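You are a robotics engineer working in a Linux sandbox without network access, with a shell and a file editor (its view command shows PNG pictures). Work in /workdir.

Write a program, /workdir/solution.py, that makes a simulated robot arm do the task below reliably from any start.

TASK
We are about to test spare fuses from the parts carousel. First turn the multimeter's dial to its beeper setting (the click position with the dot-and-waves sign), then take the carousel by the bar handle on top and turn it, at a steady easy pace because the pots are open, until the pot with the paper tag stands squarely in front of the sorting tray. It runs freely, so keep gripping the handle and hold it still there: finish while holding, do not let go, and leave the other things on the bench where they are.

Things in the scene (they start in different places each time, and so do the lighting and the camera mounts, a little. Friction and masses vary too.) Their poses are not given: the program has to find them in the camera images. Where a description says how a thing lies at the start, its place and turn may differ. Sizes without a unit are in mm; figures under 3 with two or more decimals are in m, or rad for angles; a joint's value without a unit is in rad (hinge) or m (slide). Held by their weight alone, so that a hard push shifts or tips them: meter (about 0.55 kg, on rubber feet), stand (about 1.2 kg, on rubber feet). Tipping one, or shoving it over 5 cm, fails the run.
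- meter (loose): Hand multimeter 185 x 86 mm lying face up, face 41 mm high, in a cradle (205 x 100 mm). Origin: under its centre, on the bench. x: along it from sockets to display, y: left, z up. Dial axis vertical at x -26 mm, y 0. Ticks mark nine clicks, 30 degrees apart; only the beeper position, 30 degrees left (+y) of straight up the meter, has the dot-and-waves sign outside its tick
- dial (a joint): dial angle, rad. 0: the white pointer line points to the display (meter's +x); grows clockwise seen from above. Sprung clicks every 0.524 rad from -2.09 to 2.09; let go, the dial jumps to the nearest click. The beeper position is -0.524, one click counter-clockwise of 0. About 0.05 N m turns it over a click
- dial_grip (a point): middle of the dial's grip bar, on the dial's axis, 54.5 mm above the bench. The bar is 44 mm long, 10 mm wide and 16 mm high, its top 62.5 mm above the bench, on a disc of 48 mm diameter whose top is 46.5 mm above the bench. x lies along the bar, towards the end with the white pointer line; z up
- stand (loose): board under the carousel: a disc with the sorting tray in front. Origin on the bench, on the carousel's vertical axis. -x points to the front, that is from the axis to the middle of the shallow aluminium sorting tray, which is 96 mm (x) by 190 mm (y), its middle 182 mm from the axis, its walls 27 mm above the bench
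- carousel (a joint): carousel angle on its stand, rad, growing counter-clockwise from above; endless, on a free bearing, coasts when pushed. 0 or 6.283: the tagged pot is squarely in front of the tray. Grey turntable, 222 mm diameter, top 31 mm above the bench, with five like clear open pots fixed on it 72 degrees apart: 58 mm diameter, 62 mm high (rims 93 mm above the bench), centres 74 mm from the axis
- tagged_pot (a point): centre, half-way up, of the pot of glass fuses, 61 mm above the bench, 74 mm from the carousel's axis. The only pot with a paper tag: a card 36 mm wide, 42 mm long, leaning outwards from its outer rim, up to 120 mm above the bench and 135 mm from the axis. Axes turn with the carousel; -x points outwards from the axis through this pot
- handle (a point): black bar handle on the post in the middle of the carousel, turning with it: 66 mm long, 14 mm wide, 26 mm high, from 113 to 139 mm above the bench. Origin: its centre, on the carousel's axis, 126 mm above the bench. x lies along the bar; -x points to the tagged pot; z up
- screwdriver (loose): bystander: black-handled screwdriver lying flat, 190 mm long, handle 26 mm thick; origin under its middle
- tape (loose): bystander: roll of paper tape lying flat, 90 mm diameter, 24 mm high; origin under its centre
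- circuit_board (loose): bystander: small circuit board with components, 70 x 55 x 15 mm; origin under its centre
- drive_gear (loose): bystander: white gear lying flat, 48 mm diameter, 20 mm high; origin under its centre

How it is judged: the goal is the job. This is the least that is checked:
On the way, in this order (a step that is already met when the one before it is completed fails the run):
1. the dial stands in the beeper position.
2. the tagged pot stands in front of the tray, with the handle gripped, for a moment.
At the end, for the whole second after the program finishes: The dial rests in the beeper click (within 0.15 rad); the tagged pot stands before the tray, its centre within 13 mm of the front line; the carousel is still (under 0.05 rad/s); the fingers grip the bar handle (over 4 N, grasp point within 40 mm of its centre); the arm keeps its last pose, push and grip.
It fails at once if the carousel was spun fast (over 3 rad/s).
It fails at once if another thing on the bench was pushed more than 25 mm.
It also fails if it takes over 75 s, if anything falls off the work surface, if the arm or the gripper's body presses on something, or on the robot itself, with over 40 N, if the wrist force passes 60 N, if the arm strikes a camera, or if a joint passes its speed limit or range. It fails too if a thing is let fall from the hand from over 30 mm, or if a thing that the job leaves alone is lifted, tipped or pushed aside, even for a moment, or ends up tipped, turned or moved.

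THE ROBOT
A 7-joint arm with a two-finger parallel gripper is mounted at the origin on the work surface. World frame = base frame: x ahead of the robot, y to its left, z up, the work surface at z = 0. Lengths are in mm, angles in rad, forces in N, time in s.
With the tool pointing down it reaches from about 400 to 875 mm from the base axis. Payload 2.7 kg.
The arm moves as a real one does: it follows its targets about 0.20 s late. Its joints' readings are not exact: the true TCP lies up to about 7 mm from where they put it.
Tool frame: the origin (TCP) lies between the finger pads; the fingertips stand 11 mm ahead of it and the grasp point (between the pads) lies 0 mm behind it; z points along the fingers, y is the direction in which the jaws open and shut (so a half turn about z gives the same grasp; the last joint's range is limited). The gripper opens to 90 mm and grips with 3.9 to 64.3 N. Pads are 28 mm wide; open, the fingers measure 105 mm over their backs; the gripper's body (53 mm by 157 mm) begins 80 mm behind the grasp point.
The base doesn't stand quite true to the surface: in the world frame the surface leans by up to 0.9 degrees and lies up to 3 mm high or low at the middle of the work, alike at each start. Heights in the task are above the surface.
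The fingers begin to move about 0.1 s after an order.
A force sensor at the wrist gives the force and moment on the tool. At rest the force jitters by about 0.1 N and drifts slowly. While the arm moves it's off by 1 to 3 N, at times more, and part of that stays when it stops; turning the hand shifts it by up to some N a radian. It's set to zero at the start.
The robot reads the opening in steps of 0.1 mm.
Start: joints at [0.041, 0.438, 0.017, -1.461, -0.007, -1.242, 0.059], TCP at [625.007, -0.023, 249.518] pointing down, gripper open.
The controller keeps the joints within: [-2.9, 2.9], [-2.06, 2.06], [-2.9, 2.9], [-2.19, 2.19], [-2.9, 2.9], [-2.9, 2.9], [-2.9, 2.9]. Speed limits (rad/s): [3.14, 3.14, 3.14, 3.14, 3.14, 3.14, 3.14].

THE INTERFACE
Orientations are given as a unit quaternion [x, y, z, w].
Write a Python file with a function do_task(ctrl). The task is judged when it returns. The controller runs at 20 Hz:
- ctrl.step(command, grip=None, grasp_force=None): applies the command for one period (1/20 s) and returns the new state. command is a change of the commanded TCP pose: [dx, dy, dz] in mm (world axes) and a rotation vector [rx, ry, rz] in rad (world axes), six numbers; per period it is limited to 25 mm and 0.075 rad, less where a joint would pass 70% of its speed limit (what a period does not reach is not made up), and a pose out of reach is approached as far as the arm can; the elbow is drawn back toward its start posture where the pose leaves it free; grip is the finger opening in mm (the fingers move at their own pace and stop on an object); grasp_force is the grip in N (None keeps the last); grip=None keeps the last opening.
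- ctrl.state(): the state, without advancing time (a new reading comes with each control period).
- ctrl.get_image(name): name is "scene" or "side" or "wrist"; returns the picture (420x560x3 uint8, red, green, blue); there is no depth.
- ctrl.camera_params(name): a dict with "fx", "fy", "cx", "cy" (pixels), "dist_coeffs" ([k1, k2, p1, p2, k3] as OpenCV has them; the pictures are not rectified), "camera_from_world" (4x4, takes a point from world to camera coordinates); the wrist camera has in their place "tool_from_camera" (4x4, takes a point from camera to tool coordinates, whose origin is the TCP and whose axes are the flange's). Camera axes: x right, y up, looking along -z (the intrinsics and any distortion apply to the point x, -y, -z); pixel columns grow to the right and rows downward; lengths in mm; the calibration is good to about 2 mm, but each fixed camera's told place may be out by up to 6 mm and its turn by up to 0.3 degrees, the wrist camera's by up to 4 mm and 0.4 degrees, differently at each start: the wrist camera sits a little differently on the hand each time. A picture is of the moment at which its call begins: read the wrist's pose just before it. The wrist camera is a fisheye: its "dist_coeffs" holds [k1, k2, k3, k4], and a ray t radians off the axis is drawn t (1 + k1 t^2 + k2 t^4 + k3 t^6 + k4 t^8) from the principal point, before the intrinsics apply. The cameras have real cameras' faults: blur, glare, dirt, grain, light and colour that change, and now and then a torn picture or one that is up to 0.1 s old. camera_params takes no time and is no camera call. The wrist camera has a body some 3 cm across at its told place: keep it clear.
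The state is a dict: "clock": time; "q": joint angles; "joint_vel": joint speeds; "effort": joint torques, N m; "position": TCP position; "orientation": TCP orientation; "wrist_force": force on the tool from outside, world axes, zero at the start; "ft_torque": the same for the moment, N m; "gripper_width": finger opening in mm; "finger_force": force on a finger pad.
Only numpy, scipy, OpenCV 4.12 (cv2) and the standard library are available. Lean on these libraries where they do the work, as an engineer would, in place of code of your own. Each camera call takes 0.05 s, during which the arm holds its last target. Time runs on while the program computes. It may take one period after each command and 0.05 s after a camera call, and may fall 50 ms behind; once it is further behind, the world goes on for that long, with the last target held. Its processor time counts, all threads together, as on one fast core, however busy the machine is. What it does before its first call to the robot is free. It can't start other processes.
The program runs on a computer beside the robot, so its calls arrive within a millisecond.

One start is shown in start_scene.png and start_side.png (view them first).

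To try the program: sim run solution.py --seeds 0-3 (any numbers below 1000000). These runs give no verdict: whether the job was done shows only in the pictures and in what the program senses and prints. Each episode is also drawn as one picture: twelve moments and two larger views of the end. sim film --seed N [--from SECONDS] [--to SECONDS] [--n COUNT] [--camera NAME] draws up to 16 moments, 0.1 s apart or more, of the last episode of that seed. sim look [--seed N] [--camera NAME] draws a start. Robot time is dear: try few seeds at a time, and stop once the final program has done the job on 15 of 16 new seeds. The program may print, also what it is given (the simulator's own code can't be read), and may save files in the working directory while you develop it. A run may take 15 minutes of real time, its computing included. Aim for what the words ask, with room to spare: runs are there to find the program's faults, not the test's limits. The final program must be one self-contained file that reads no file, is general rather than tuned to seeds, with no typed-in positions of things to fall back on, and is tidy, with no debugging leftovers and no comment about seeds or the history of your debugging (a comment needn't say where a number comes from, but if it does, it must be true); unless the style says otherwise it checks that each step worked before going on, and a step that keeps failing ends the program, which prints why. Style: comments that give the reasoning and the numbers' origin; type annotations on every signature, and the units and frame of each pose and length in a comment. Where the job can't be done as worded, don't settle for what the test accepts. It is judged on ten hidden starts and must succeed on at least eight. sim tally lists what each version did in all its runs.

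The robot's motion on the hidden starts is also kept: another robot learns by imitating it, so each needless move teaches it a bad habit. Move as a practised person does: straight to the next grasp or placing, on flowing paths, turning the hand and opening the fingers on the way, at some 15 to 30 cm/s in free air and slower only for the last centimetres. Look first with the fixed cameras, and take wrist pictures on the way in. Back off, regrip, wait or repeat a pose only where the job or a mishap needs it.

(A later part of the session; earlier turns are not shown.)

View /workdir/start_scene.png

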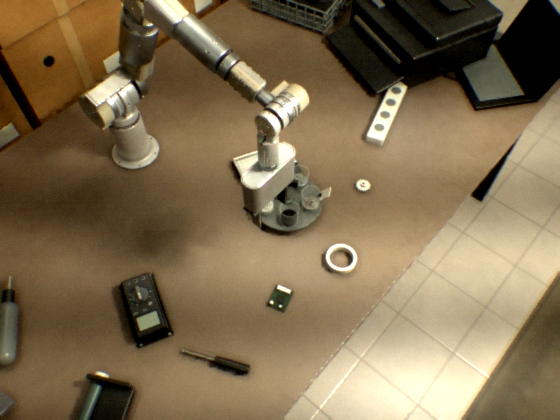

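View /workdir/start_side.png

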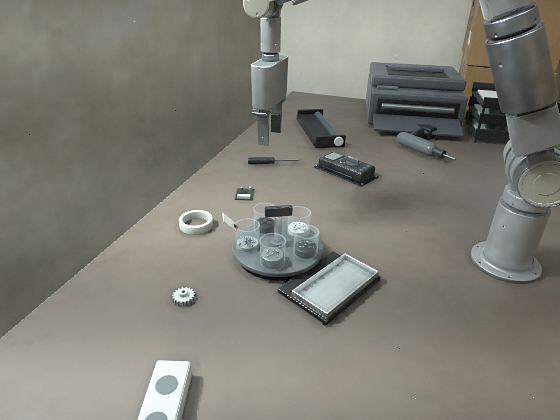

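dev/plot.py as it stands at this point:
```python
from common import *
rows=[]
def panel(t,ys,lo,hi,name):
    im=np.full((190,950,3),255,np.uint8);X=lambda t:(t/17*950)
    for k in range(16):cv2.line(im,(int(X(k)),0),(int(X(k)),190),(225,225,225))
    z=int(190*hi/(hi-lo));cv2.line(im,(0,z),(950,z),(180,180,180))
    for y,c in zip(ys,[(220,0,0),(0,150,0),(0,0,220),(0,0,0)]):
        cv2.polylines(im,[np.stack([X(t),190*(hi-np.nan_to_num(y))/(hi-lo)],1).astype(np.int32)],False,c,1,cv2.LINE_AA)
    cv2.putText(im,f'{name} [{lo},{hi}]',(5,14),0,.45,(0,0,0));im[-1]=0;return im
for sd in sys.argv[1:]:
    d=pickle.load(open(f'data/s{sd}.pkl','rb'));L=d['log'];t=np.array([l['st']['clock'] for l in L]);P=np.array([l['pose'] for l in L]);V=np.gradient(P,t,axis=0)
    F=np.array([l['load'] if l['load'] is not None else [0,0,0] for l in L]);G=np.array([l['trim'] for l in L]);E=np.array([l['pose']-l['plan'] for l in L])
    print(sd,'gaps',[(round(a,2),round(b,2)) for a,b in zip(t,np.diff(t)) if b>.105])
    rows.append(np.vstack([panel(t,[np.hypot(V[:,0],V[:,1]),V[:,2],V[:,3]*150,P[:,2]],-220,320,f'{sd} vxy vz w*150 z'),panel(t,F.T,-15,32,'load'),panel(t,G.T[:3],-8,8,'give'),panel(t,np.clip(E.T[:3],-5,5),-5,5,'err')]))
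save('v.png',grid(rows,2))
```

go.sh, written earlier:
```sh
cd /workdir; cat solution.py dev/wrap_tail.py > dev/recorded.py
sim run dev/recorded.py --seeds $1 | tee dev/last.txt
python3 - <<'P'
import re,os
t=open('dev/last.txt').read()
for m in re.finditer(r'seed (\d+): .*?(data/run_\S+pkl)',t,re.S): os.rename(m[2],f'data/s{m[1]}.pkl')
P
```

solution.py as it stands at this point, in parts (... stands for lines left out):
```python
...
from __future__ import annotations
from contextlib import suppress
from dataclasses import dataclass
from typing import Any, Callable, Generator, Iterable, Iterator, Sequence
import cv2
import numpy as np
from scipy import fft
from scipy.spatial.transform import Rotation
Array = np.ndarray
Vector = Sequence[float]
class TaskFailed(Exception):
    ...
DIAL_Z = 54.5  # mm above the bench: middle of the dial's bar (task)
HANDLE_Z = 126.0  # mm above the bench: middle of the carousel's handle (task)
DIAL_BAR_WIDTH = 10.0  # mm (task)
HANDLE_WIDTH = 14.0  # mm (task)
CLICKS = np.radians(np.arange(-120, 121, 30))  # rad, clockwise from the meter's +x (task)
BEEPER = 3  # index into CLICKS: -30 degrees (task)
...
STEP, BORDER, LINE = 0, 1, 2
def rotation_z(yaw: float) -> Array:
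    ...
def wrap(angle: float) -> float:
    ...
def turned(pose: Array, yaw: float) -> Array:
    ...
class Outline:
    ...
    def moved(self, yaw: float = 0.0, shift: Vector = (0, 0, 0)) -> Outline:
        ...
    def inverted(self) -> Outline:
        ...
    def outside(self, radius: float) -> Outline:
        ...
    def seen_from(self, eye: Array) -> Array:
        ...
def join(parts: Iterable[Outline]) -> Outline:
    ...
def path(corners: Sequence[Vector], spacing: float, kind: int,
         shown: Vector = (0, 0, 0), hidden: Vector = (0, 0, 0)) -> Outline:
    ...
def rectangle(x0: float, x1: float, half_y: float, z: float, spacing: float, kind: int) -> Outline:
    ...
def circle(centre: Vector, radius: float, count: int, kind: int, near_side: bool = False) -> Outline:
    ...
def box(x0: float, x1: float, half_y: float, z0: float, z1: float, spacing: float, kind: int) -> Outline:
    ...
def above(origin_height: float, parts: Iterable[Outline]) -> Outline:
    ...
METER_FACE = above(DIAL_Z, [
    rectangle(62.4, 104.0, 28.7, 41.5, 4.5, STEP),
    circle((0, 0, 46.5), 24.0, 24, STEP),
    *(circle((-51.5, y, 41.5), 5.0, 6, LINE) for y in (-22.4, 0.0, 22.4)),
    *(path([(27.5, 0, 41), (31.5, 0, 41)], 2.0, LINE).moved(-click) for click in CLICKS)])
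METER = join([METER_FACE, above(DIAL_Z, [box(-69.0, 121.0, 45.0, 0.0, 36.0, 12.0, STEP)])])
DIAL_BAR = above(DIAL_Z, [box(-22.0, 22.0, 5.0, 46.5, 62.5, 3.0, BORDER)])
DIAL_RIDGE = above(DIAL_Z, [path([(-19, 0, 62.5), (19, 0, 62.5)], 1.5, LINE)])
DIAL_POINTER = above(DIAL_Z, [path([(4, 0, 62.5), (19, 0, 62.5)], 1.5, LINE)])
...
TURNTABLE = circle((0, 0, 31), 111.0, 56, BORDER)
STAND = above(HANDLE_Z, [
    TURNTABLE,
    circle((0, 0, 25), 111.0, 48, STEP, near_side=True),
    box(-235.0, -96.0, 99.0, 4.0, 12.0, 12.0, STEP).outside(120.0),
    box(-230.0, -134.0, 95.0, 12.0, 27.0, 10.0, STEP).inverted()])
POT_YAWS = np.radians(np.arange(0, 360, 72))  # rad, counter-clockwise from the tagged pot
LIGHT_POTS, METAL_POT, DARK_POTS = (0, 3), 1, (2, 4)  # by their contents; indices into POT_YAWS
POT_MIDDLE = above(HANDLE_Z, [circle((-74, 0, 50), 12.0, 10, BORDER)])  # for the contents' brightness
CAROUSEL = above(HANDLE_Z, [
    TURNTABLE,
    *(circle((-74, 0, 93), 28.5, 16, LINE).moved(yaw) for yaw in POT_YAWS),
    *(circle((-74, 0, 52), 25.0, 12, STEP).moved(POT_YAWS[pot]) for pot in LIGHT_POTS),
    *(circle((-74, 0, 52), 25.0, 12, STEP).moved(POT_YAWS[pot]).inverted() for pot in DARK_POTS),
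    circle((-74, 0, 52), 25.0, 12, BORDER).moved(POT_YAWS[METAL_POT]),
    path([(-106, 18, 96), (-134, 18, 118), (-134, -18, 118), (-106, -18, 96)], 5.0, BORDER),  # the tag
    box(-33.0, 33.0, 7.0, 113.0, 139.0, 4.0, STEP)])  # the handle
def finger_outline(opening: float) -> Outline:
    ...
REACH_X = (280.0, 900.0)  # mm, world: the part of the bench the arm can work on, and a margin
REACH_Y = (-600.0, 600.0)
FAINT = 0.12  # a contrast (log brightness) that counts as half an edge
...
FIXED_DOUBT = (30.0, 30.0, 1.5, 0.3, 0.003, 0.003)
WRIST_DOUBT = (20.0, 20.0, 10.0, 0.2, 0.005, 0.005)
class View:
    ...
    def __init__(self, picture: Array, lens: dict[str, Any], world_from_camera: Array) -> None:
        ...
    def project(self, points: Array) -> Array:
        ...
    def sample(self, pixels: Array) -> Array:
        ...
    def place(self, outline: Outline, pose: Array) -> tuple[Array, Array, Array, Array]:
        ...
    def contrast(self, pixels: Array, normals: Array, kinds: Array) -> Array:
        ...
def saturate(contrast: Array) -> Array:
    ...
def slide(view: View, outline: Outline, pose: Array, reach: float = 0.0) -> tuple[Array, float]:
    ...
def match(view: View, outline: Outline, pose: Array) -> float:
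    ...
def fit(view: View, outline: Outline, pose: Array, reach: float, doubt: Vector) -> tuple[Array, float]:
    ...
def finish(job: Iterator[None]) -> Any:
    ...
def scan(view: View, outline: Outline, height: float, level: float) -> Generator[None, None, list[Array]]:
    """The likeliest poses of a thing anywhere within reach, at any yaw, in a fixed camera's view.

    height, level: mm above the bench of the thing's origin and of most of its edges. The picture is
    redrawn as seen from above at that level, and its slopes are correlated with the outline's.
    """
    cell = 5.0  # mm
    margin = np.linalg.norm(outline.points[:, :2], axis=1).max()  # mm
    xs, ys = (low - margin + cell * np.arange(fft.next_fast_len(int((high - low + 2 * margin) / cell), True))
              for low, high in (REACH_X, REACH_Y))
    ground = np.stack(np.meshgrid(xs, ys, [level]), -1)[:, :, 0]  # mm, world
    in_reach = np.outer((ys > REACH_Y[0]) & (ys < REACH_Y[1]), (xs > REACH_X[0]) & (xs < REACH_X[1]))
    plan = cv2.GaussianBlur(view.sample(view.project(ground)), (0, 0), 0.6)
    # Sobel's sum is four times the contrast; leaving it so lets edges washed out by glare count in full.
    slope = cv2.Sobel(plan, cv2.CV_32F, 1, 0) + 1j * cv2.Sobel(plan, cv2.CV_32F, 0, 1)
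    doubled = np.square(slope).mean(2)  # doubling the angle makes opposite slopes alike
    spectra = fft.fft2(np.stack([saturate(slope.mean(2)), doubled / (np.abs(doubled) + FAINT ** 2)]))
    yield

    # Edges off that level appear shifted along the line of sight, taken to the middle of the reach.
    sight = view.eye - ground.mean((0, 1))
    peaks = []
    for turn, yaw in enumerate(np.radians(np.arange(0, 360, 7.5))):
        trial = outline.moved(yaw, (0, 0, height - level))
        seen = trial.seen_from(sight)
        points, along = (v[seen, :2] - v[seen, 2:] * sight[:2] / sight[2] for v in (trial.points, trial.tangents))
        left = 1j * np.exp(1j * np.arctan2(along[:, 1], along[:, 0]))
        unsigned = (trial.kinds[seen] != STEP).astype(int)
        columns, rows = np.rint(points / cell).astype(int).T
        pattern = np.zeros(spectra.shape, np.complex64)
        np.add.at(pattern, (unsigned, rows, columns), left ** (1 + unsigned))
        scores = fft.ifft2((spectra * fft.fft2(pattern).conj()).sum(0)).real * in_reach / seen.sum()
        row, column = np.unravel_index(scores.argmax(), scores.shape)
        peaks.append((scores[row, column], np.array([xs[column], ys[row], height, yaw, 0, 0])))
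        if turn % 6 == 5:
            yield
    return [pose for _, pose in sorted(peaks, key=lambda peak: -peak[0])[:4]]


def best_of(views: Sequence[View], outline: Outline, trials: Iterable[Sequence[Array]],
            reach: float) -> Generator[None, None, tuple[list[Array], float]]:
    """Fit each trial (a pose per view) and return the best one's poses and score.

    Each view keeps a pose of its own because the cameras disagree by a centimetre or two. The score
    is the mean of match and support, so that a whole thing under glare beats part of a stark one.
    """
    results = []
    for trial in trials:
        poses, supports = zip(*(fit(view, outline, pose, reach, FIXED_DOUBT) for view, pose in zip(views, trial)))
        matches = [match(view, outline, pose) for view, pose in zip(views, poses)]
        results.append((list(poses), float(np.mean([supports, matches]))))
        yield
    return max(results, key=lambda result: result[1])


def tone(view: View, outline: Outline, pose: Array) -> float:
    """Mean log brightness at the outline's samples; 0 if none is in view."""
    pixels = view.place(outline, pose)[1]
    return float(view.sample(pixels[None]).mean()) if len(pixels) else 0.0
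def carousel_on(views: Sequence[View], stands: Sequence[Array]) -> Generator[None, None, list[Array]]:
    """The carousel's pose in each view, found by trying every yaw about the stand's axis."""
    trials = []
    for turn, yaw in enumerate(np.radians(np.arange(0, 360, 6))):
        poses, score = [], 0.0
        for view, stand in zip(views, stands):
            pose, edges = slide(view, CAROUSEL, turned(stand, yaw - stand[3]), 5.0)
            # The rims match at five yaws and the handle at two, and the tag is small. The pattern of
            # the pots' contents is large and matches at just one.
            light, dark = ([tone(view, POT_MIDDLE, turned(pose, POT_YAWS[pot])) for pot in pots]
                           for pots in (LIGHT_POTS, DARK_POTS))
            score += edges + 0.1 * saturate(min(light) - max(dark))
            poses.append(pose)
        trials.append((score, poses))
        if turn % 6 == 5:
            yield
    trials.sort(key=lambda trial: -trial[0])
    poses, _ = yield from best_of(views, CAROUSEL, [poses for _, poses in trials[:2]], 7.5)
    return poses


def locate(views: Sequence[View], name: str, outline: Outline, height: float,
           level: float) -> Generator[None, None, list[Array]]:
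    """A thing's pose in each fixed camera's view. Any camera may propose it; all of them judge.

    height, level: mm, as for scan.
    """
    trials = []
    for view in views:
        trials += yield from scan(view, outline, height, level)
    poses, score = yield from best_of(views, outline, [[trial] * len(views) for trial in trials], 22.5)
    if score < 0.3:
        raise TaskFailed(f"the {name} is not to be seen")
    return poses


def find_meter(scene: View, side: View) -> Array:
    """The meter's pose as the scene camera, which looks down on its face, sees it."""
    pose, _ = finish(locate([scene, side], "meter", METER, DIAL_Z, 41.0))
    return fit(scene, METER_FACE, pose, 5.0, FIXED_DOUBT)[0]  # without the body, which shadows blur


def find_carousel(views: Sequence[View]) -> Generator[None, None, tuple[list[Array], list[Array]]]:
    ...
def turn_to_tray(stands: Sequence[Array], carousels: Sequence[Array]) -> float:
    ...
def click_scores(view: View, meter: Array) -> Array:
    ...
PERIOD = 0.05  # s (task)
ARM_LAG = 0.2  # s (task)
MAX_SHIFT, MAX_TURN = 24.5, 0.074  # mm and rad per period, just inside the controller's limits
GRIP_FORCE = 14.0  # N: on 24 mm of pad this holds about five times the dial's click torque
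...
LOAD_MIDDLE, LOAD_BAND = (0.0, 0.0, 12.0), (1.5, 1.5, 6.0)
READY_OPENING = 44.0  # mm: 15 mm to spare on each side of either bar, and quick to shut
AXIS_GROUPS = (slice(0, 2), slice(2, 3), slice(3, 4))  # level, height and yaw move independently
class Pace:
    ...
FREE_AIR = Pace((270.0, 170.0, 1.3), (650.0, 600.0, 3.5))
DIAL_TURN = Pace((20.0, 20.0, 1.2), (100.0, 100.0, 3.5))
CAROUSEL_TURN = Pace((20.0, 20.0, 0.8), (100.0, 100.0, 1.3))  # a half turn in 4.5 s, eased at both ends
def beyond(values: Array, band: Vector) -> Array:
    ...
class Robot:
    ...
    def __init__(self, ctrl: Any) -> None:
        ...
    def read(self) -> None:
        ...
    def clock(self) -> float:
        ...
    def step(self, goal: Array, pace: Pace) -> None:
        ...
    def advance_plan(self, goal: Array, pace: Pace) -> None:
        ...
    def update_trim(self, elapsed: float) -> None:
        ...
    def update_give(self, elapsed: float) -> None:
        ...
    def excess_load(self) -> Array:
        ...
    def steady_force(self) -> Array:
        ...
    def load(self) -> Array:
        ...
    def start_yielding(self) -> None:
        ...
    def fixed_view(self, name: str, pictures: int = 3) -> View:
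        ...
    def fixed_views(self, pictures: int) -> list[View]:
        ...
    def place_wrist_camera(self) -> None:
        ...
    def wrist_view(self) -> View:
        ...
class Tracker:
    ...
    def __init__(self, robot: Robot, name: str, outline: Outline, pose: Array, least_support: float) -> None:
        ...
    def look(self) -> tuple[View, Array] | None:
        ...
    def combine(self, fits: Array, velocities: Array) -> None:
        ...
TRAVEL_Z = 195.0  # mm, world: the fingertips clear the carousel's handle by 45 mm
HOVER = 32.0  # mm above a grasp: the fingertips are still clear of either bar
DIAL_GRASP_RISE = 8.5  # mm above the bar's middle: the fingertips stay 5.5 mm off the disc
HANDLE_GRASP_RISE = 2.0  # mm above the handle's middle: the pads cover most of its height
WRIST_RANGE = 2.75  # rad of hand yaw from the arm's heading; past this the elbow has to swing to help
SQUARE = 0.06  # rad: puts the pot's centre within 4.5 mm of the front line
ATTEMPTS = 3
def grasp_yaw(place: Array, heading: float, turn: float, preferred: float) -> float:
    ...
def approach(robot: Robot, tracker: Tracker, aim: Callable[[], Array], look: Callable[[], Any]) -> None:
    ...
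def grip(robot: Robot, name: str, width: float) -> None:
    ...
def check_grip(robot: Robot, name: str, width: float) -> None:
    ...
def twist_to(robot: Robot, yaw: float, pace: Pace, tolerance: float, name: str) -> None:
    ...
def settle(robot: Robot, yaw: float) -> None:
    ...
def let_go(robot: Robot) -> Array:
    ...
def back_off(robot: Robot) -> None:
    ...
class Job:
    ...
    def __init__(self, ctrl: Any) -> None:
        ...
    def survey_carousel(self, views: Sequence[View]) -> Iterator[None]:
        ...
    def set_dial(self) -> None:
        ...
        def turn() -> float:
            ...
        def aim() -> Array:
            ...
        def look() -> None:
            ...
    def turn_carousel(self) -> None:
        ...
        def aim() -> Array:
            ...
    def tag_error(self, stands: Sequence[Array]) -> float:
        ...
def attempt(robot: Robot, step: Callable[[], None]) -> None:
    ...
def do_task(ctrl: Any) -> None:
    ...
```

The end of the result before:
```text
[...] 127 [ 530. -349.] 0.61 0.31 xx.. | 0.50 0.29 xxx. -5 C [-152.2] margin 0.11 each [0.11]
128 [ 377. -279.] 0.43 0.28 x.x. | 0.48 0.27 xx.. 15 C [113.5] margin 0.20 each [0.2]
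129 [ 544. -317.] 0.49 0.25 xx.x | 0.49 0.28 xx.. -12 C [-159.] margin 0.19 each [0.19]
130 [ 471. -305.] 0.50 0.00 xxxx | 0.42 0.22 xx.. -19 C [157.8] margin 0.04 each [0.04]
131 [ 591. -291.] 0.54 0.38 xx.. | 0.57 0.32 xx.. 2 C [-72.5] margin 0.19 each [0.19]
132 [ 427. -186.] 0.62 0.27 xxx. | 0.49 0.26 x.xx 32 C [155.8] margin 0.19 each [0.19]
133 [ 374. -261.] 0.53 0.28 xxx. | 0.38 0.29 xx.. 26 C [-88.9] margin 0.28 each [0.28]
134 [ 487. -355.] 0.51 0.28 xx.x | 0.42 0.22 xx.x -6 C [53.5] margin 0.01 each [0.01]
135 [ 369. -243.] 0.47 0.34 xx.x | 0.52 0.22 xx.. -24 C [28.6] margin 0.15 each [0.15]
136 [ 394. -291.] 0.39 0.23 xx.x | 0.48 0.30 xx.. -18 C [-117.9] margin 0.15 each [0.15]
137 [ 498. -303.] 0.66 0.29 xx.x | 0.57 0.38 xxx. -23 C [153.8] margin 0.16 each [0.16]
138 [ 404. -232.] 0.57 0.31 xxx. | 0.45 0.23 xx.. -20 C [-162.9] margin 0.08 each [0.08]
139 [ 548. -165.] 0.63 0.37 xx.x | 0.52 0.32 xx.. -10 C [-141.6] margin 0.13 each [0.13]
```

```bash
cd /workdir; python3 - <<'E'
s=open('solution.py').read()
def rep(a,b):
    global s
    assert s.count(a)==1,a
    s=s.replace(a,b)
def between(a,b,new):
    global s
    i=s.index(a);j=s.index(b,i);s=s[:i]+new+s[j:]
between('''    trials = []
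    for view in views:
        trials += yield from scan''','def find_meter(','''    results = []
    for view in views:
        trials = yield from scan(view, outline, height, level)
        results.append((yield from best_of(views, outline, [[trial] * len(views) for trial in trials], 22.5)))
        poses, score = max(results, key=lambda result: result[1])
        if score > 0.44:  # in trials the true thing scored 0.37 to 0.63, and no other over 0.38
            break
    if score < 0.25:
        raise TaskFailed(f"the {name} is not to be seen")
    return poses


''')
rep("turned(stand, yaw - stand[3]), 5.0)","turned(stand, yaw - stand[3]), 7.5)")
rep("        if turn % 6 == 5:\n            yield\n    trials.sort","        if turn % 4 == 3:\n            yield\n    trials.sort")
open('solution.py','w').write(s)
E
sed -n '/^# The robot$/,$p' solution.py
```

```bash
cd /workdir; bash dev/go.sh 119,134,102,130 | grep -v -e data/ -e drawn; python3 dev/summ.py 119 134 102 130;python3 dev/plot.py 119 134 102 130
```

View /workdir/v.png

```text
# The robot
# ---------------------------------------------------------------------------------------------
# A hand pose is [x, y, z, yaw] of the TCP (mm and rad, world). The tool always points down, and
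# yaw is the heading of its x axis, not wrapped, so that it also says how far the wrist is wound.

PERIOD = 0.05  # s (task)
ARM_LAG = 0.2  # s (task)
MAX_SHIFT, MAX_TURN = 24.5, 0.074  # mm and rad per period, just inside the controller's limits
GRIP_FORCE = 14.0  # N: on 24 mm of pad this holds about five times the dial's click torque
# The load on the hand (N, world) that is let be while gripping: its middle, and its half width.
# Sideways the band covers the sensor's error while moving. Upright it is a light press of 6 to 18 N,
# because the load was measured to swing by some 18 N whenever the shoulder joint's friction reverses:
# with the press a swing does not take the weight off the thing's feet, which would let them slide.
LOAD_MIDDLE, LOAD_BAND = (0.0, 0.0, 12.0), (1.5, 1.5, 6.0)
READY_OPENING = 44.0  # mm: 15 mm to spare on each side of either bar, and quick to shut
AXIS_GROUPS = (slice(0, 2), slice(2, 3), slice(3, 4))  # level, height and yaw move independently


@dataclass(frozen=True)
class Pace:
    """Limits on level motion (mm), height (mm) and yaw (rad): per s, and per s squared."""

    speeds: tuple[float, float, float]
    accelerations: tuple[float, float, float]


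FREE_AIR = Pace((270.0, 170.0, 1.3), (650.0, 600.0, 3.5))
DIAL_TURN = Pace((20.0, 20.0, 1.2), (100.0, 100.0, 3.5))
CAROUSEL_TURN = Pace((20.0, 20.0, 0.8), (100.0, 100.0, 1.3))  # a half turn in 4.5 s, eased at both ends


def beyond(values: Array, band: Vector) -> Array:
    """The part of each value that lies outside its dead band."""
    return values - np.clip(values, np.negative(band), band)


class Robot:
    """Moves the hand smoothly towards goals that may shift, and takes pictures."""

    def __init__(self, ctrl: Any) -> None:
        self.ctrl = ctrl
        self.state = ctrl.state()
        self.pose = np.zeros(4)  # as measured
        self.velocity = np.zeros(4)  # as measured, per s
        self.read()
        self.plan = self.pose.copy()  # where the hand is meant to be
        self.plan_velocity = np.zeros(4)  # per s
        self.plans = [(self.state["clock"] - PERIOD, self.plan.copy())]  # with their times
        self.trim = np.zeros(4)  # added to the plan, for motion that the controller dropped
        self.give = np.zeros(3)  # mm, world: added to the plan while gripping
        self.commanded = self.pose.copy()
        self.opening = float(self.state["gripper_width"])  # mm, as ordered
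        self.contact_zero: Array | None = None  # N, world: force reading when the grip began
        self.free_forces: list[Array] = []  # [yaw, x force, y force] in free air
        self.turning_force = np.zeros(2)  # N, at yaw 0: the part of the reading that turns with the hand
        self.camera_shifts: list[Array] = []  # mm, tool frame: the wrist camera from its told place
        self.background: Iterator[None] = iter(())  # a search to advance once a period

    def read(self) -> None:
        """Take in the newest state."""
        before, self.state = self.state, self.ctrl.state()
        x_axis = Rotation.from_quat(self.state["orientation"]).apply((1, 0, 0))
        yaw = self.pose[3] + wrap(np.arctan2(x_axis[1], x_axis[0]) - self.pose[3])
        pose = np.array([*self.state["position"], yaw])
        if self.state["clock"] > before["clock"]:
            self.velocity = (pose - self.pose) / (self.state["clock"] - before["clock"])
        self.pose = pose

    @property
    def clock(self) -> float:
        """Time of the newest state (s)."""
        return self.state["clock"]

    def step(self, goal: Array, pace: Pace) -> None:
        """Spend one period on the way to goal (a hand pose)."""
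        self.read()
        # A camera call holds the arm's target for a period; the plan makes that time up.
        elapsed = float(np.clip(self.clock - self.plans[-1][0], PERIOD, 2 * PERIOD))
        for _ in range(round(elapsed / PERIOD)):
            self.advance_plan(goal, pace)
        self.plans.append((self.clock, self.plan.copy()))
        self.update_trim(elapsed)
        self.update_give(elapsed)

        change = self.plan + self.trim + (*self.give, 0.0) - self.commanded
        change[:3] *= min(1.0, MAX_SHIFT / (np.linalg.norm(change[:3]) + 1e-9))
        change[3] = np.clip(change[3], -MAX_TURN, MAX_TURN)
        self.commanded += change
        self.ctrl.step([*change[:3], 0.0, 0.0, change[3]], grip=self.opening, grasp_force=GRIP_FORCE)
        for _ in range(2):  # two pieces of a search fit in a period
            next(self.background, None)
        self.read()

    def advance_plan(self, goal: Array, pace: Pace) -> None:
        """Move the plan on by a period, as fast as still lets it brake for the goal."""
        for axes, speed, acceleration in zip(AXIS_GROUPS, pace.speeds, pace.accelerations):
            gap = goal[axes] - self.plan[axes]
            distance = np.linalg.norm(gap) + 1e-9
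            ease = 0.08 * acceleration  # the braking curve ends in an 80 ms decay, not a jolt
            wanted = gap / distance * min(speed, np.sqrt(ease ** 2 + 2 * acceleration * distance) - ease)
            change = wanted - self.plan_velocity[axes]
            limit = 1.3 * acceleration * PERIOD  # some reserve for a goal that draws nearer
            self.plan_velocity[axes] += change * min(1.0, limit / (np.linalg.norm(change) + 1e-9))
        self.plan += self.plan_velocity * PERIOD

    def update_trim(self, elapsed: float) -> None:
        """Work off an error that stays after the hand should have arrived (elapsed: s)."""
        times, plans = zip(*self.plans[-12:])
        due = np.array([np.interp(self.clock - ARM_LAG - PERIOD, times, axis) for axis in np.transpose(plans)])
        # On the move the error is lag and joint friction, which pass by themselves.
        if np.all(np.abs(self.plan - due) < (2.0, 2.0, 2.0, 0.01)):
            axes = slice(0, 4) if self.contact_zero is None else slice(3, 4)
            self.trim[axes] += 2.5 * elapsed * beyond(due - self.pose, (0.7, 0.7, 1.0, 0.003))[axes]

    def update_give(self, elapsed: float) -> None:
        """While gripping, yield to the load (elapsed: s).

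        The grip is never quite on the axis, and as the hand turns the big joints creep and stick;
        either would drag the thing by some mm.
        """
        if self.contact_zero is None:
            self.free_forces.append(np.array([self.pose[3], *self.state["wrist_force"][:2]]))
            self.give *= np.exp(-elapsed / 0.3)
        elif self.state["finger_force"] > 0.5 * GRIP_FORCE:
            # The arm is about 4 N/mm stiff, so 0.6 mm/s per N sheds a load in 0.4 s, about as
            # fast as its lag allows.
            self.give = np.clip(self.give + 0.6 * self.excess_load() * elapsed, -10.0, 10.0)

    def excess_load(self) -> Array:
        """The part of the load (N, world) that lies outside its band."""
        return beyond(self.load() - LOAD_MIDDLE, LOAD_BAND)

    def steady_force(self) -> Array:
        """The force reading (N, world) without the part that turns with the hand."""
        return self.state["wrist_force"] - rotation_z(self.pose[3])[:, :2] @ self.turning_force

    def load(self) -> Array:
        """The force on the hand (N, world) that has built up since the grip began."""
        return self.steady_force() - self.contact_zero

    def start_yielding(self) -> None:
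        """Zero the force just before a grip; from now on the hand yields to it."""
        # An offset in the sensor turns with the hand, and was zeroed at yaw 0. As complex numbers:
        # reading = (exp(i yaw) - 1) * offset. The added 1 tames the fit while the hand has turned little.
        yaw, x, y = np.transpose(self.free_forces)
        lever = np.exp(1j * yaw) - 1
        offset = np.vdot(lever, x + 1j * y) / (np.vdot(lever, lever).real + 1.0)
        self.turning_force = np.array([offset.real, offset.imag])
        self.contact_zero = self.steady_force()

    def fixed_view(self, name: str, pictures: int = 3) -> View:
        """A fixed camera's view; the median of three pictures drops a torn one and some grain."""
        lens = self.ctrl.camera_params(name)
        stack = np.sort([self.ctrl.get_image(name) for _ in range(pictures)], axis=0)
        return View(stack[pictures // 2], lens, np.linalg.inv(lens["camera_from_world"]))

    def fixed_views(self, pictures: int) -> list[View]:
        """The scene and side cameras' views, each the median of so many pictures."""
        return [self.fixed_view(name, pictures) for name in ("scene", "side")]

    def place_wrist_camera(self) -> None:
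        """Measure the wrist camera's shift from its told place by where it sees the open fingers."""
        lens = self.ctrl.camera_params("wrist")
        view = View(self.ctrl.get_image("wrist"), lens, np.asarray(lens["tool_from_camera"]))
        fingers, support = fit(view, finger_outline(self.state["gripper_width"]), np.zeros(6), 5.0,
                               (3.0, 3.0, 3.0, 1e-4, 1e-4, 1e-4))
        if support > 0.45:
            self.camera_shifts.append(-fingers[:3])

    def wrist_view(self) -> View:
        """The wrist camera's view, with the hand masked out."""
        self.read()
        world_from_tool = np.eye(4)
        world_from_tool[:3, :3] = Rotation.from_quat(self.state["orientation"]).as_matrix()
        world_from_tool[:3, 3] = self.state["position"]
        lens = self.ctrl.camera_params("wrist")
        tool_from_camera = np.array(lens["tool_from_camera"])
        if self.camera_shifts:
            tool_from_camera[:3, 3] += np.median(self.camera_shifts, axis=0)
        view = View(self.ctrl.get_image("wrist"), lens, world_from_tool @ tool_from_camera)

        inner = self.state["gripper_width"] / 2 - 2.0  # mm, tool frame, with a margin
        for side in (1, -1):
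            corners = np.array([(x, side * y, z, 1) for x in (-15, 17) for y, z in (
                (inner, 13), (inner + 11, 13), (inner + 15, -60), (inner, -60))])  # mm, tool frame
            pixels = view.project((corners @ world_from_tool.T)[:, :3]).astype(np.int32)
            cv2.fillConvexPoly(view.free, cv2.convexHull(pixels), 0)
        root = view.project((world_from_tool @ (17, 0, -60, 1))[:3])  # the gripper's body fills the rest
        view.free[int(root[1]):] = 0
        return view


class Tracker:
    """Keeps a thing's pose up to date from wrist pictures."""

    def __init__(self, robot: Robot, name: str, outline: Outline, pose: Array, least_support: float) -> None:
        self.robot = robot
        self.name = name
        self.outline = outline
        self.pose = pose
        self.least_support = least_support
        self.fits: list[Array] = []  # poses
        self.velocities: list[Array] = []  # the hand's at each fit, per s
        self.sure = False  # whether three fits have agreed

    def look(self) -> tuple[View, Array] | None:
        """Take a wrist picture; returns it with the thing's pose in it, unless the fit is poor."""
        view = self.robot.wrist_view()
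        pose, support = fit(view, self.outline, self.pose, 15.0 if self.sure else 25.0, WRIST_DOUBT)
        if support < self.least_support:
            return None
        self.fits.append(pose)
        self.velocities.append(self.robot.velocity)
        self.combine(np.array(self.fits[-7:]), np.array(self.velocities[-7:]))
        return view, pose

    def combine(self, fits: Array, velocities: Array) -> None:
        """Take the pose that best explains the newest fits, some of which may be from old pictures.

        An old picture shows the thing too far ahead, by the hand's motion in the picture's age.
        """
        scale = np.array([1.0, 1.0, 0.7, 60.0])  # to mm that matter: height less, yaw as a lever
        ages = np.linspace(0.0, 0.13, 14)[:, None, None]  # s: up to 0.1 (task), and more when braking
        gaps = (fits[None, :, :4] - fits[:, None, :4]) * scale  # [taken as true, other fit]
        misfit = np.linalg.norm(gaps[:, None] - ages * velocities * scale, axis=-1).min(1)
        newness = np.arange(len(fits)) + 2.0  # the newer fits are nearer and sharper
        best = (np.minimum(misfit, 5.0) @ newness - 0.1 * newness).argmin()
        alike = np.linalg.norm(gaps[best], axis=-1) < 1.5
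        self.pose = np.average(fits, axis=0, weights=alike * newness)
        self.sure |= bool(np.sum(misfit[best] < 3.0) >= 3)


# ---------------------------------------------------------------------------------------------
# The job
# ---------------------------------------------------------------------------------------------

TRAVEL_Z = 195.0  # mm, world: the fingertips clear the carousel's handle by 45 mm
HOVER = 32.0  # mm above a grasp: the fingertips are still clear of either bar
DIAL_GRASP_RISE = 8.5  # mm above the bar's middle: the fingertips stay 5.5 mm off the disc
HANDLE_GRASP_RISE = 2.0  # mm above the handle's middle: the pads cover most of its height
WRIST_RANGE = 2.75  # rad of hand yaw from the arm's heading; past this the elbow has to swing to help
SQUARE = 0.06  # rad: puts the pot's centre within 4.5 mm of the front line
ATTEMPTS = 3


def grasp_yaw(place: Array, heading: float, turn: float, preferred: float) -> float:
    """The hand's yaw (rad) for a bar at place (mm, world) that lies along heading and is to be turned by turn.

    Of the yaws half a turn apart, takes the one nearest to preferred with which the wrist can make the
    whole turn, or failing that the one that winds it least.
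    """
    bearing = np.arctan2(place[1], place[0])
    yaws = bearing + wrap(heading - bearing) + np.pi * np.arange(-1, 2)
    winding = np.maximum(np.abs(yaws - bearing), np.abs(yaws + turn - bearing))
    cost = np.abs(yaws - preferred) + 100.0 * np.maximum(winding - WRIST_RANGE, 0)
    return float(yaws[cost.argmin()])


def approach(robot: Robot, tracker: Tracker, aim: Callable[[], Array], look: Callable[[], Any]) -> None:
    """Fly in one sweep to the hand pose that aim gives, calling look to correct it on the way in."""
    deadline = robot.clock + 8.0
    next_look = robot.clock
    ceiling = max(TRAVEL_Z, robot.plan[2])
    free_force = robot.state["wrist_force"][2]
    while True:
        grasp = aim()
        distance = np.linalg.norm(grasp[:2] - robot.plan[:2])
        twist = abs(grasp[3] - robot.plan[3])
        # The hand sinks as it lines up, along a parabola that ends straight down on the bar
        # and passes over the carousel's tag and pots.
        lift = 12.0 * np.sqrt(max(distance + 60.0 * twist - 3.0, 0.0))
        lift = max(lift, 0.0 if tracker.sure else HOVER)
        goal = np.array([*grasp[:2], min(grasp[2] + lift, ceiling), grasp[3]])
        if robot.plan[2] < goal[2] - 15.0 and robot.plan[2] < DIAL_Z + DIAL_GRASP_RISE + HOVER:
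            goal[[0, 1, 3]] = robot.plan[[0, 1, 3]]  # rise clear of the dial first
        # Where the yaw has further to go, ease the travel so that both arrive together.
        speeds = FREE_AIR.speeds
        level_speed = np.clip(distance * speeds[2] / (twist + 1e-6), 150.0, speeds[0])
        robot.step(goal, Pace((level_speed, *speeds[1:]), FREE_AIR.accelerations))

        miss = grasp - robot.pose
        if tracker.sure and np.linalg.norm(miss[:2]) < 1.5 and abs(miss[2]) < 2.5 and abs(miss[3]) < 0.03:
            return
        if robot.state["wrist_force"][2] - free_force > 8.0:
            raise TaskFailed(f"the fingers ran into something at the {tracker.name}")
        if robot.clock > deadline:
            raise TaskFailed(f"the hand did not get to the {tracker.name}" if tracker.sure
                             else f"the wrist camera cannot make out the {tracker.name}")

        near = np.linalg.norm(miss[:2]) < 130.0
        if near:
            robot.opening = READY_OPENING
            deadline = min(deadline, robot.clock + 5.0)  # the rest takes about 1.5 s, or 3 with a long twist
        # At full speed the bench is blurred, which only helps to pick out the fingers.
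        sharp = np.linalg.norm(robot.velocity[:2]) < 230.0 and abs(robot.velocity[3]) < 1.0
        if robot.clock >= next_look:
            if near and sharp:
                look()
                next_look = robot.clock + 1.5 * PERIOD
            elif robot.opening > READY_OPENING and len(robot.camera_shifts) < 5:
                robot.place_wrist_camera()
                next_look = robot.clock + 3.5 * PERIOD


def grip(robot: Robot, name: str, width: float) -> None:
    """Shut the fingers on a bar of this width (mm) and check that they hold it."""
    robot.opening = 0.0
    place = robot.plan.copy()
    deadline = robot.clock + 1.2
    while robot.state["finger_force"] < 0.8 * GRIP_FORCE and robot.clock < deadline:
        if robot.contact_zero is None and robot.state["gripper_width"] < width + 22.0:
            robot.start_yielding()  # the hand is at rest by now, and the pads not yet touching
        robot.step(place, FREE_AIR)
    check_grip(robot, name, width)


def check_grip(robot: Robot, name: str, width: float) -> None:
    """Raise unless the fingers are pressing on a bar of this width (mm)."""
    robot.read()
    opening, force = robot.state["gripper_width"], robot.state["finger_force"]
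    if abs(opening - width) > 3.0 or force < 0.5 * GRIP_FORCE:
        raise TaskFailed(f"no grip on the {name}: the fingers are at {opening:.1f} mm and {force:.1f} N")


def twist_to(robot: Robot, yaw: float, pace: Pace, tolerance: float, name: str) -> None:
    """Turn the gripped bar about its axis until the hand is within tolerance of yaw (rad, world)."""
    goal = np.array([*robot.plan[:3], yaw])
    deadline = robot.clock + abs(yaw - robot.plan[3]) / pace.speeds[2] + 3.0
    free_moment = robot.state["ft_torque"][2]
    while abs(robot.pose[3] - yaw) > tolerance:
        robot.step(goal, pace)
        # A click takes 0.05 N m and the carousel next to nothing, so this is an end stop or a jam.
        if abs(robot.state["ft_torque"][2] - free_moment) > 0.45 or robot.clock > deadline:
            raise TaskFailed(f"the {name} will not turn")


def settle(robot: Robot, yaw: float) -> None:
    """Hold on at yaw (rad, world) until the gripped thing is still and the load on it light and steady."""
    goal = np.array([*robot.plan[:3], yaw])
    deadline = robot.clock + 2.0
    still = 0
    while still < 4 and robot.clock < deadline:
        robot.step(goal, CAROUSEL_TURN)
        light = np.all(np.abs(robot.excess_load()) < 3.0)
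        still = still + 1 if light and abs(robot.velocity[3]) < 0.015 else 0


def let_go(robot: Robot) -> Array:
    """Open the fingers off the bar; returns the hand pose straight above, to rise towards."""
    robot.opening = READY_OPENING
    place = robot.plan.copy()
    deadline = robot.clock + 0.6
    while robot.state["finger_force"] > 1.0 and robot.clock < deadline:
        robot.step(place, FREE_AIR)
    robot.contact_zero = None
    return np.array([*place[:2], TRAVEL_Z, place[3]])


def back_off(robot: Robot) -> None:
    """After a mishap, let go and rise clear of everything."""
    goal = let_go(robot)
    deadline = robot.clock + 2.0
    while robot.pose[2] < goal[2] - 5.0 and robot.clock < deadline:
        robot.step(goal, FREE_AIR)


class Job:
    """The two steps, and what is known about the things."""

    def __init__(self, ctrl: Any) -> None:
        self.robot = Robot(ctrl)
        self.side = self.robot.fixed_view("side")
        self.meter: Array | None = None  # its pose, once the wrist camera is sure of it
        self.votes = np.zeros(len(CLICKS))  # click scores, summed over pictures
        self.survey: tuple[list[Array], list[Array]] | None = None  # from find_carousel

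    def survey_carousel(self, views: Sequence[View]) -> Iterator[None]:
        """The background search for the carousel; if it fails, the carousel's step looks again."""
        with suppress(TaskFailed):
            self.survey = yield from find_carousel(views)

    def set_dial(self) -> None:
        """Turn the dial to the beeper, let go, and check the click while rising."""
        robot = self.robot
        meter = self.meter
        if meter is None:
            scene = robot.fixed_view("scene")
            meter = find_meter(scene, self.side)
            self.votes = click_scores(scene, meter)
        tracker = Tracker(robot, "meter", METER_FACE, meter, 0.42)

        def turn() -> float:
            """The turn (rad, counter-clockwise) from the dial's likeliest click to the beeper."""
            return float(CLICKS[self.votes.argmax()] - CLICKS[BEEPER])

        def aim() -> Array:
            """The hand pose for the grasp, by what is known so far."""
            heading = tracker.pose[3] - CLICKS[self.votes.argmax()]
            # Keep the camera on the display's side of the dial; half a click off, so as never to tie.
            yaw = grasp_yaw(tracker.pose, heading, turn(), tracker.pose[3] - np.radians(15))
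            return np.array([*tracker.pose[:2], tracker.pose[2] + DIAL_GRASP_RISE, yaw])

        def look() -> None:
            """Take a wrist picture of the meter and its dial."""
            if seen := tracker.look():
                self.votes += click_scores(*seen)
            if tracker.sure:
                self.meter = tracker.pose

        approach(robot, tracker, aim, look)
        goal_yaw = aim()[3] + turn()
        self.votes[:] = 0
        if self.survey is None:
            # The hand no longer hides the carousel from the scene camera, and the
            # pictures take less time than the fingers need to shut.
            robot.opening = 0.0
            robot.step(robot.plan.copy(), FREE_AIR)
            robot.background = self.survey_carousel([robot.fixed_view("scene"), self.side])
        grip(robot, "dial", DIAL_BAR_WIDTH)
        twist_to(robot, goal_yaw, DIAL_TURN, 0.05, "dial")  # the click's spring does the rest

        up = let_go(robot)
        deadline = robot.clock + 2.0
        # A good picture puts the right click about 1 ahead of the rest; ask for a little more.
        while self.votes[BEEPER] - np.delete(self.votes, BEEPER).max() < 1.5 and robot.clock < deadline:
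            robot.step(up, FREE_AIR)
            if robot.state["gripper_width"] > 25.0:
                look()
        if self.votes.argmax() != BEEPER:
            raise TaskFailed("the dial is not seen in the beeper click")

    def turn_carousel(self) -> None:
        """Grip the handle, turn the tagged pot to the tray, and hold it there."""
        robot = self.robot
        finish(robot.background)
        stands, carousels = self.survey or finish(find_carousel(robot.fixed_views(3)))
        self.survey = None  # a second attempt must look afresh, for the carousel may have turned
        carousel = np.mean(carousels, axis=0)
        turn = turn_to_tray(stands, carousels)
        first_yaw = grasp_yaw(carousel, carousel[3], turn, robot.plan[3])
        tracker = Tracker(robot, "carousel", CAROUSEL, carousel, 0.33)

        def aim() -> Array:
            """The hand pose for the grasp, by what is known so far."""
            return np.array([*tracker.pose[:2], tracker.pose[2] + HANDLE_GRASP_RISE,
                             first_yaw + tracker.pose[3] - carousel[3]])

        approach(robot, tracker, aim, tracker.look)
        grip(robot, "handle", HANDLE_WIDTH)
        # The pads square the handle to the hand, so the hand only has to end in line with the stand.
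        goal_yaw = first_yaw + turn
        for _ in range(ATTEMPTS):
            twist_to(robot, goal_yaw, CAROUSEL_TURN, 0.01, "carousel")
            settle(robot, goal_yaw)
            error = self.tag_error(stands)
            if abs(error) < SQUARE:
                check_grip(robot, "handle", HANDLE_WIDTH)
                print(f"Done: the dial is at the beeper and the tagged pot {np.degrees(abs(error)):.1f} "
                      "degrees off square, held by the handle.")
                return
            if abs(error) > 0.5:  # the wrist may not have the range: grip afresh
                break
            goal_yaw += error
        raise TaskFailed("the tagged pot is not seen before the tray")

    def tag_error(self, stands: Sequence[Array]) -> float:
        """The turn (rad) still needed, seen afresh; a bad verdict is checked with better pictures."""
        for pictures in (1, 3):
            views = self.robot.fixed_views(pictures)
            now, _ = finish(best_of(views, STAND, [stands], 5.0))
            error = turn_to_tray(now, finish(carousel_on(views, now)))
            if abs(error) < SQUARE:
                break
        return error


def attempt(robot: Robot, step: Callable[[], None]) -> None:
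    """Do a step, backing off and trying again after a mishap."""
    for left in reversed(range(ATTEMPTS)):
        try:
            return step()
        except TaskFailed as mishap:
            if not left:
                raise
            print(f"Trying again: {mishap}.")
            back_off(robot)


def do_task(ctrl: Any) -> None:
    """Do the job, or print why it could not be done."""
    try:
        job = Job(ctrl)
        attempt(job.robot, job.set_dial)
        attempt(job.robot, job.turn_carousel)
    except TaskFailed as failure:
        print(f"Stopped: {failure}.")
```

```text
seed 119: ran (14.18 s, 0.53 s of it while the program computed)
  peaks (forces smoothed over 0.04 s; joint_speed as a share of its limit): {'wrist_N': 28.69, 'joint_speed': 0.33}
  printed:
    Done: the dial is at the beeper and the tagged pot 0.2 degrees off square, held by the handle.
seed 134: ran (16.46 s, 1.26 s of it while the program computed)
  peaks (forces smoothed over 0.04 s; joint_speed as a share of its limit): {'wrist_N': 27.77, 'joint_speed': 0.34}
  printed:
    Done: the dial is at the beeper and the tagged pot 0.5 degrees off square, held by the handle.
seed 102: ran (16.26 s, 0.41 s of it while the program computed)
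  peaks (forces smoothed over 0.04 s; joint_speed as a share of its limit): {'wrist_N': 26.75, 'joint_speed': 0.48}
  printed:
    Done: the dial is at the beeper and the tagged pot 0.9 degrees off square, held by the handle.
seed 130: ran (15.27 s, 0.53 s of it while the program computed)
  peaks (forces smoothed over 0.04 s; joint_speed as a share of its limit): {'wrist_N': 30.0, 'joint_speed': 0.27}
  printed:
    Done: the dial is at the beeper and the tagged pot 0.3 degrees off square, held by the handle.
4 run
== seed 119 shift [ 5.  -1.4  1.3] nF 5 tf [1.5 0.1] max|q7| 1.36 |q3| 0.34
  grip 4.3-5.9 at [ 346.2 -348.3   68.1   -1. ] turn 59 err0 [ 0.5 -0.1  0.5] drift max 1.0 end [-0.5 -0.9 -0.9] Fxy 9 Fz -0..29 Mz 0.08
      support [0.55 0.67 0.61 0.79 0.84 0.76 0.82 0.77 0.94 0.97 0.92 0.93 0.94 0.95 0.92 0.92 0.94] last fit [ 345.7 -348.3   58.2]
  grip 9.9-12.5 at [545.3 249.  130.1   1.4] turn -54 err0 [ 0.5 -0.9  0.1] drift max 2.5 end [-2.3  1.1 -0.9] Fxy 5 Fz -0..10 Mz 0.06
      support [0.38 0.41 0.61 0.51 0.59 0.59 0.58 0.56 0.61] last fit [544.6 249.9 128.6]
  clicks [(30, 0.2), (90, 0.0), (120, 0.0), (30, 0.4), (30, 1.3), (30, 1.3), (30, 1.0), (30, 1.0), (30, 1.2), (30, 1.4), (30, 1.1), (30, 1.1), (30, 1.2), (30, 1.4), (30, 1.6), (30, 1.6), (30, 1.8), (30, 1.6), (-30, 1.2), (-30, 0.4)]
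  meter moved [-0.5 -1.4] -0.4
  stand [26.2 26.5] car [80.  80.5] turn -53.9 stand moved [0. 0. 0. 0.]
  stand [26.1 26.1] car [25.6 27.2] turn -0.2 stand moved [-0.5  0.2 -0.1 -1.5]
== seed 134 shift [-0.9  2.4 -1.9] nF 5 tf [ 0.  -1.2] max|q7| 2.57 |q3| 0.31
  grip 4.1-6.2 at [ 498.4 -346.1   68.2   -1.3] turn 89 err0 [ 0.4 -0.5  0.3] drift max 0.5 end [-0.2 -0.1 -1. ] Fxy 9 Fz 0..21 Mz 0.11
      support [0.53 0.65 0.76 0.72 0.9  0.95 0.94 0.88 0.81 0.94 0.94] last fit [ 498.1 -345.5   56.3]
  grip 9.7-14.7 at [533.7 130.1 129.2   0.3] turn 153 err0 [ 0.4 -2.   0.4] drift max 2.0 end [-1.4  1.2 -1. ] Fxy 12 Fz -2..27 Mz 0.06
      support [0.31 0.34 0.44 0.47 0.48 0.5  0.58 0.64 0.58 0.6 ] last fit [532.9 132.4 127.1]
  clicks [(60, 0.5), (90, 0.4), (90, 0.3), (60, 0.8), (60, 1.2), (60, 1.1), (60, 1.2), (60, 1.0), (60, 1.2), (60, 1.2), (60, 1.3), (60, 1.3), (-30, 1.7)]
  meter moved [-1.  -1.5] -0.4
  stand [-10.2 -10.8] car [-163.3 -164.5] turn 153.4 stand moved [0. 0. 0. 0.]
  stand [-10.6  -9.9] car [-10.9  -8.6] turn -0.5 stand moved [-1.7 -1.6 -2.2 -2.3]
== seed 102 shift [-0.4  0.1 -3.9] nF 5 tf [-0.2  0. ] max|q7| 2.41 |q3| 0.30
  grip 3.0-5.0 at [ 511.9 -260.9   67.6   -0.9] turn 89 err0 [0.7 0.6 0.4] drift max 1.3 end [-0.5 -1.2 -0.9] Fxy 9 Fz -0..26 Mz 0.12
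      support [0.47 0.53 0.69 0.91 0.95 0.94 0.94 0.95 0.96 0.96] last fit [ 511.2 -261.4   58.5]
  grip 9.3-14.6 at [595.6  -2.2 128.2  -2.5] turn 161 err0 [-0.2 -0.4 -2.7] drift max 1.0 end [-0.7 -0.1 -0.3] Fxy 6 Fz -10..13 Mz 0.02
      support [0.51 0.57 0.55 0.54 0.62 0.59 0.54 0.61 0.58 0.57 0.59] last fit [595.9  -2.  128.6]
  clicks [(60, 0.5), (60, 0.3), (60, 0.5), (60, 0.7), (60, 1.2), (60, 1.2), (60, 1.3), (60, 1.3), (60, 1.3), (60, 1.3), (60, 1.3), (-30, 0.9), (-30, 1.0)]
  meter moved [ 0.1 -1.9] -0.3
  stand [20.1 18.5] car [-141.3 -141.4] turn 160.7 stand moved [0. 0. 0. 0.]
  stand [19.8 18.7] car [19.3 21. ] turn -0.9 stand moved [-0.8 -0.6 -1.3  0.8]
== seed 130 shift [ 3.3 -4.2 -0.9] nF 5 tf [ 0.5 -0.9] max|q7| 2.20 |q3| 0.45
  grip 3.3-4.5 at [ 494.3 -314.2   68.1   -0.2] turn 29 err0 [0.9 0.8 0.5] drift max 1.0 end [-0.4 -0.8 -0.7] Fxy 10 Fz 0..29 Mz 0.09
      support [0.62 0.61 0.7  0.6  0.9  0.89 0.37 0.92 0.94 0.94 0.93] last fit [ 493.2 -315.2   58.8]
  grip 8.4-13.6 at [601.1 208.4 128.8   2.7] turn -180 err0 [-1.4 -0.6 -1.1] drift max 3.8 end [ 3.3  0.2 -1.1] Fxy 10 Fz -4..25 Mz 0.12
      support [0.3  0.37 0.43 0.42 0.48 0.53 0.54 0.56 0.51 0.49 0.46 0.51] last fit [602.4 208.9 127.8]
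  clicks [(0, 1.9), (0, 0.6), (0, 0.8), (0, 1.2), (0, 1.3), (0, 1.5), (0, 1.7), (0, 1.8), (0, 1.7), (0, 1.8), (0, 1.8), (-30, 2.2)]
  meter moved [0.1 0.3] -0.3
  stand [-23.2 -22.9] car [157.4 156.1] turn -179.9 stand moved [0. 0. 0. 0.]
  stand [-23.5 -23.1] car [-23.2 -22.9] turn -0.3 stand moved [ 0.1 -0.7 -0.1 -0.8]
119 gaps [(np.float64(4.08), np.float64(0.2))]
134 gaps [(np.float64(3.86), np.float64(0.2))]
102 gaps [(np.float64(2.75), np.float64(0.2))]
130 gaps [(np.float64(3.08), np.float64(0.2)), (np.float64(7.98), np.float64(0.15))]
```

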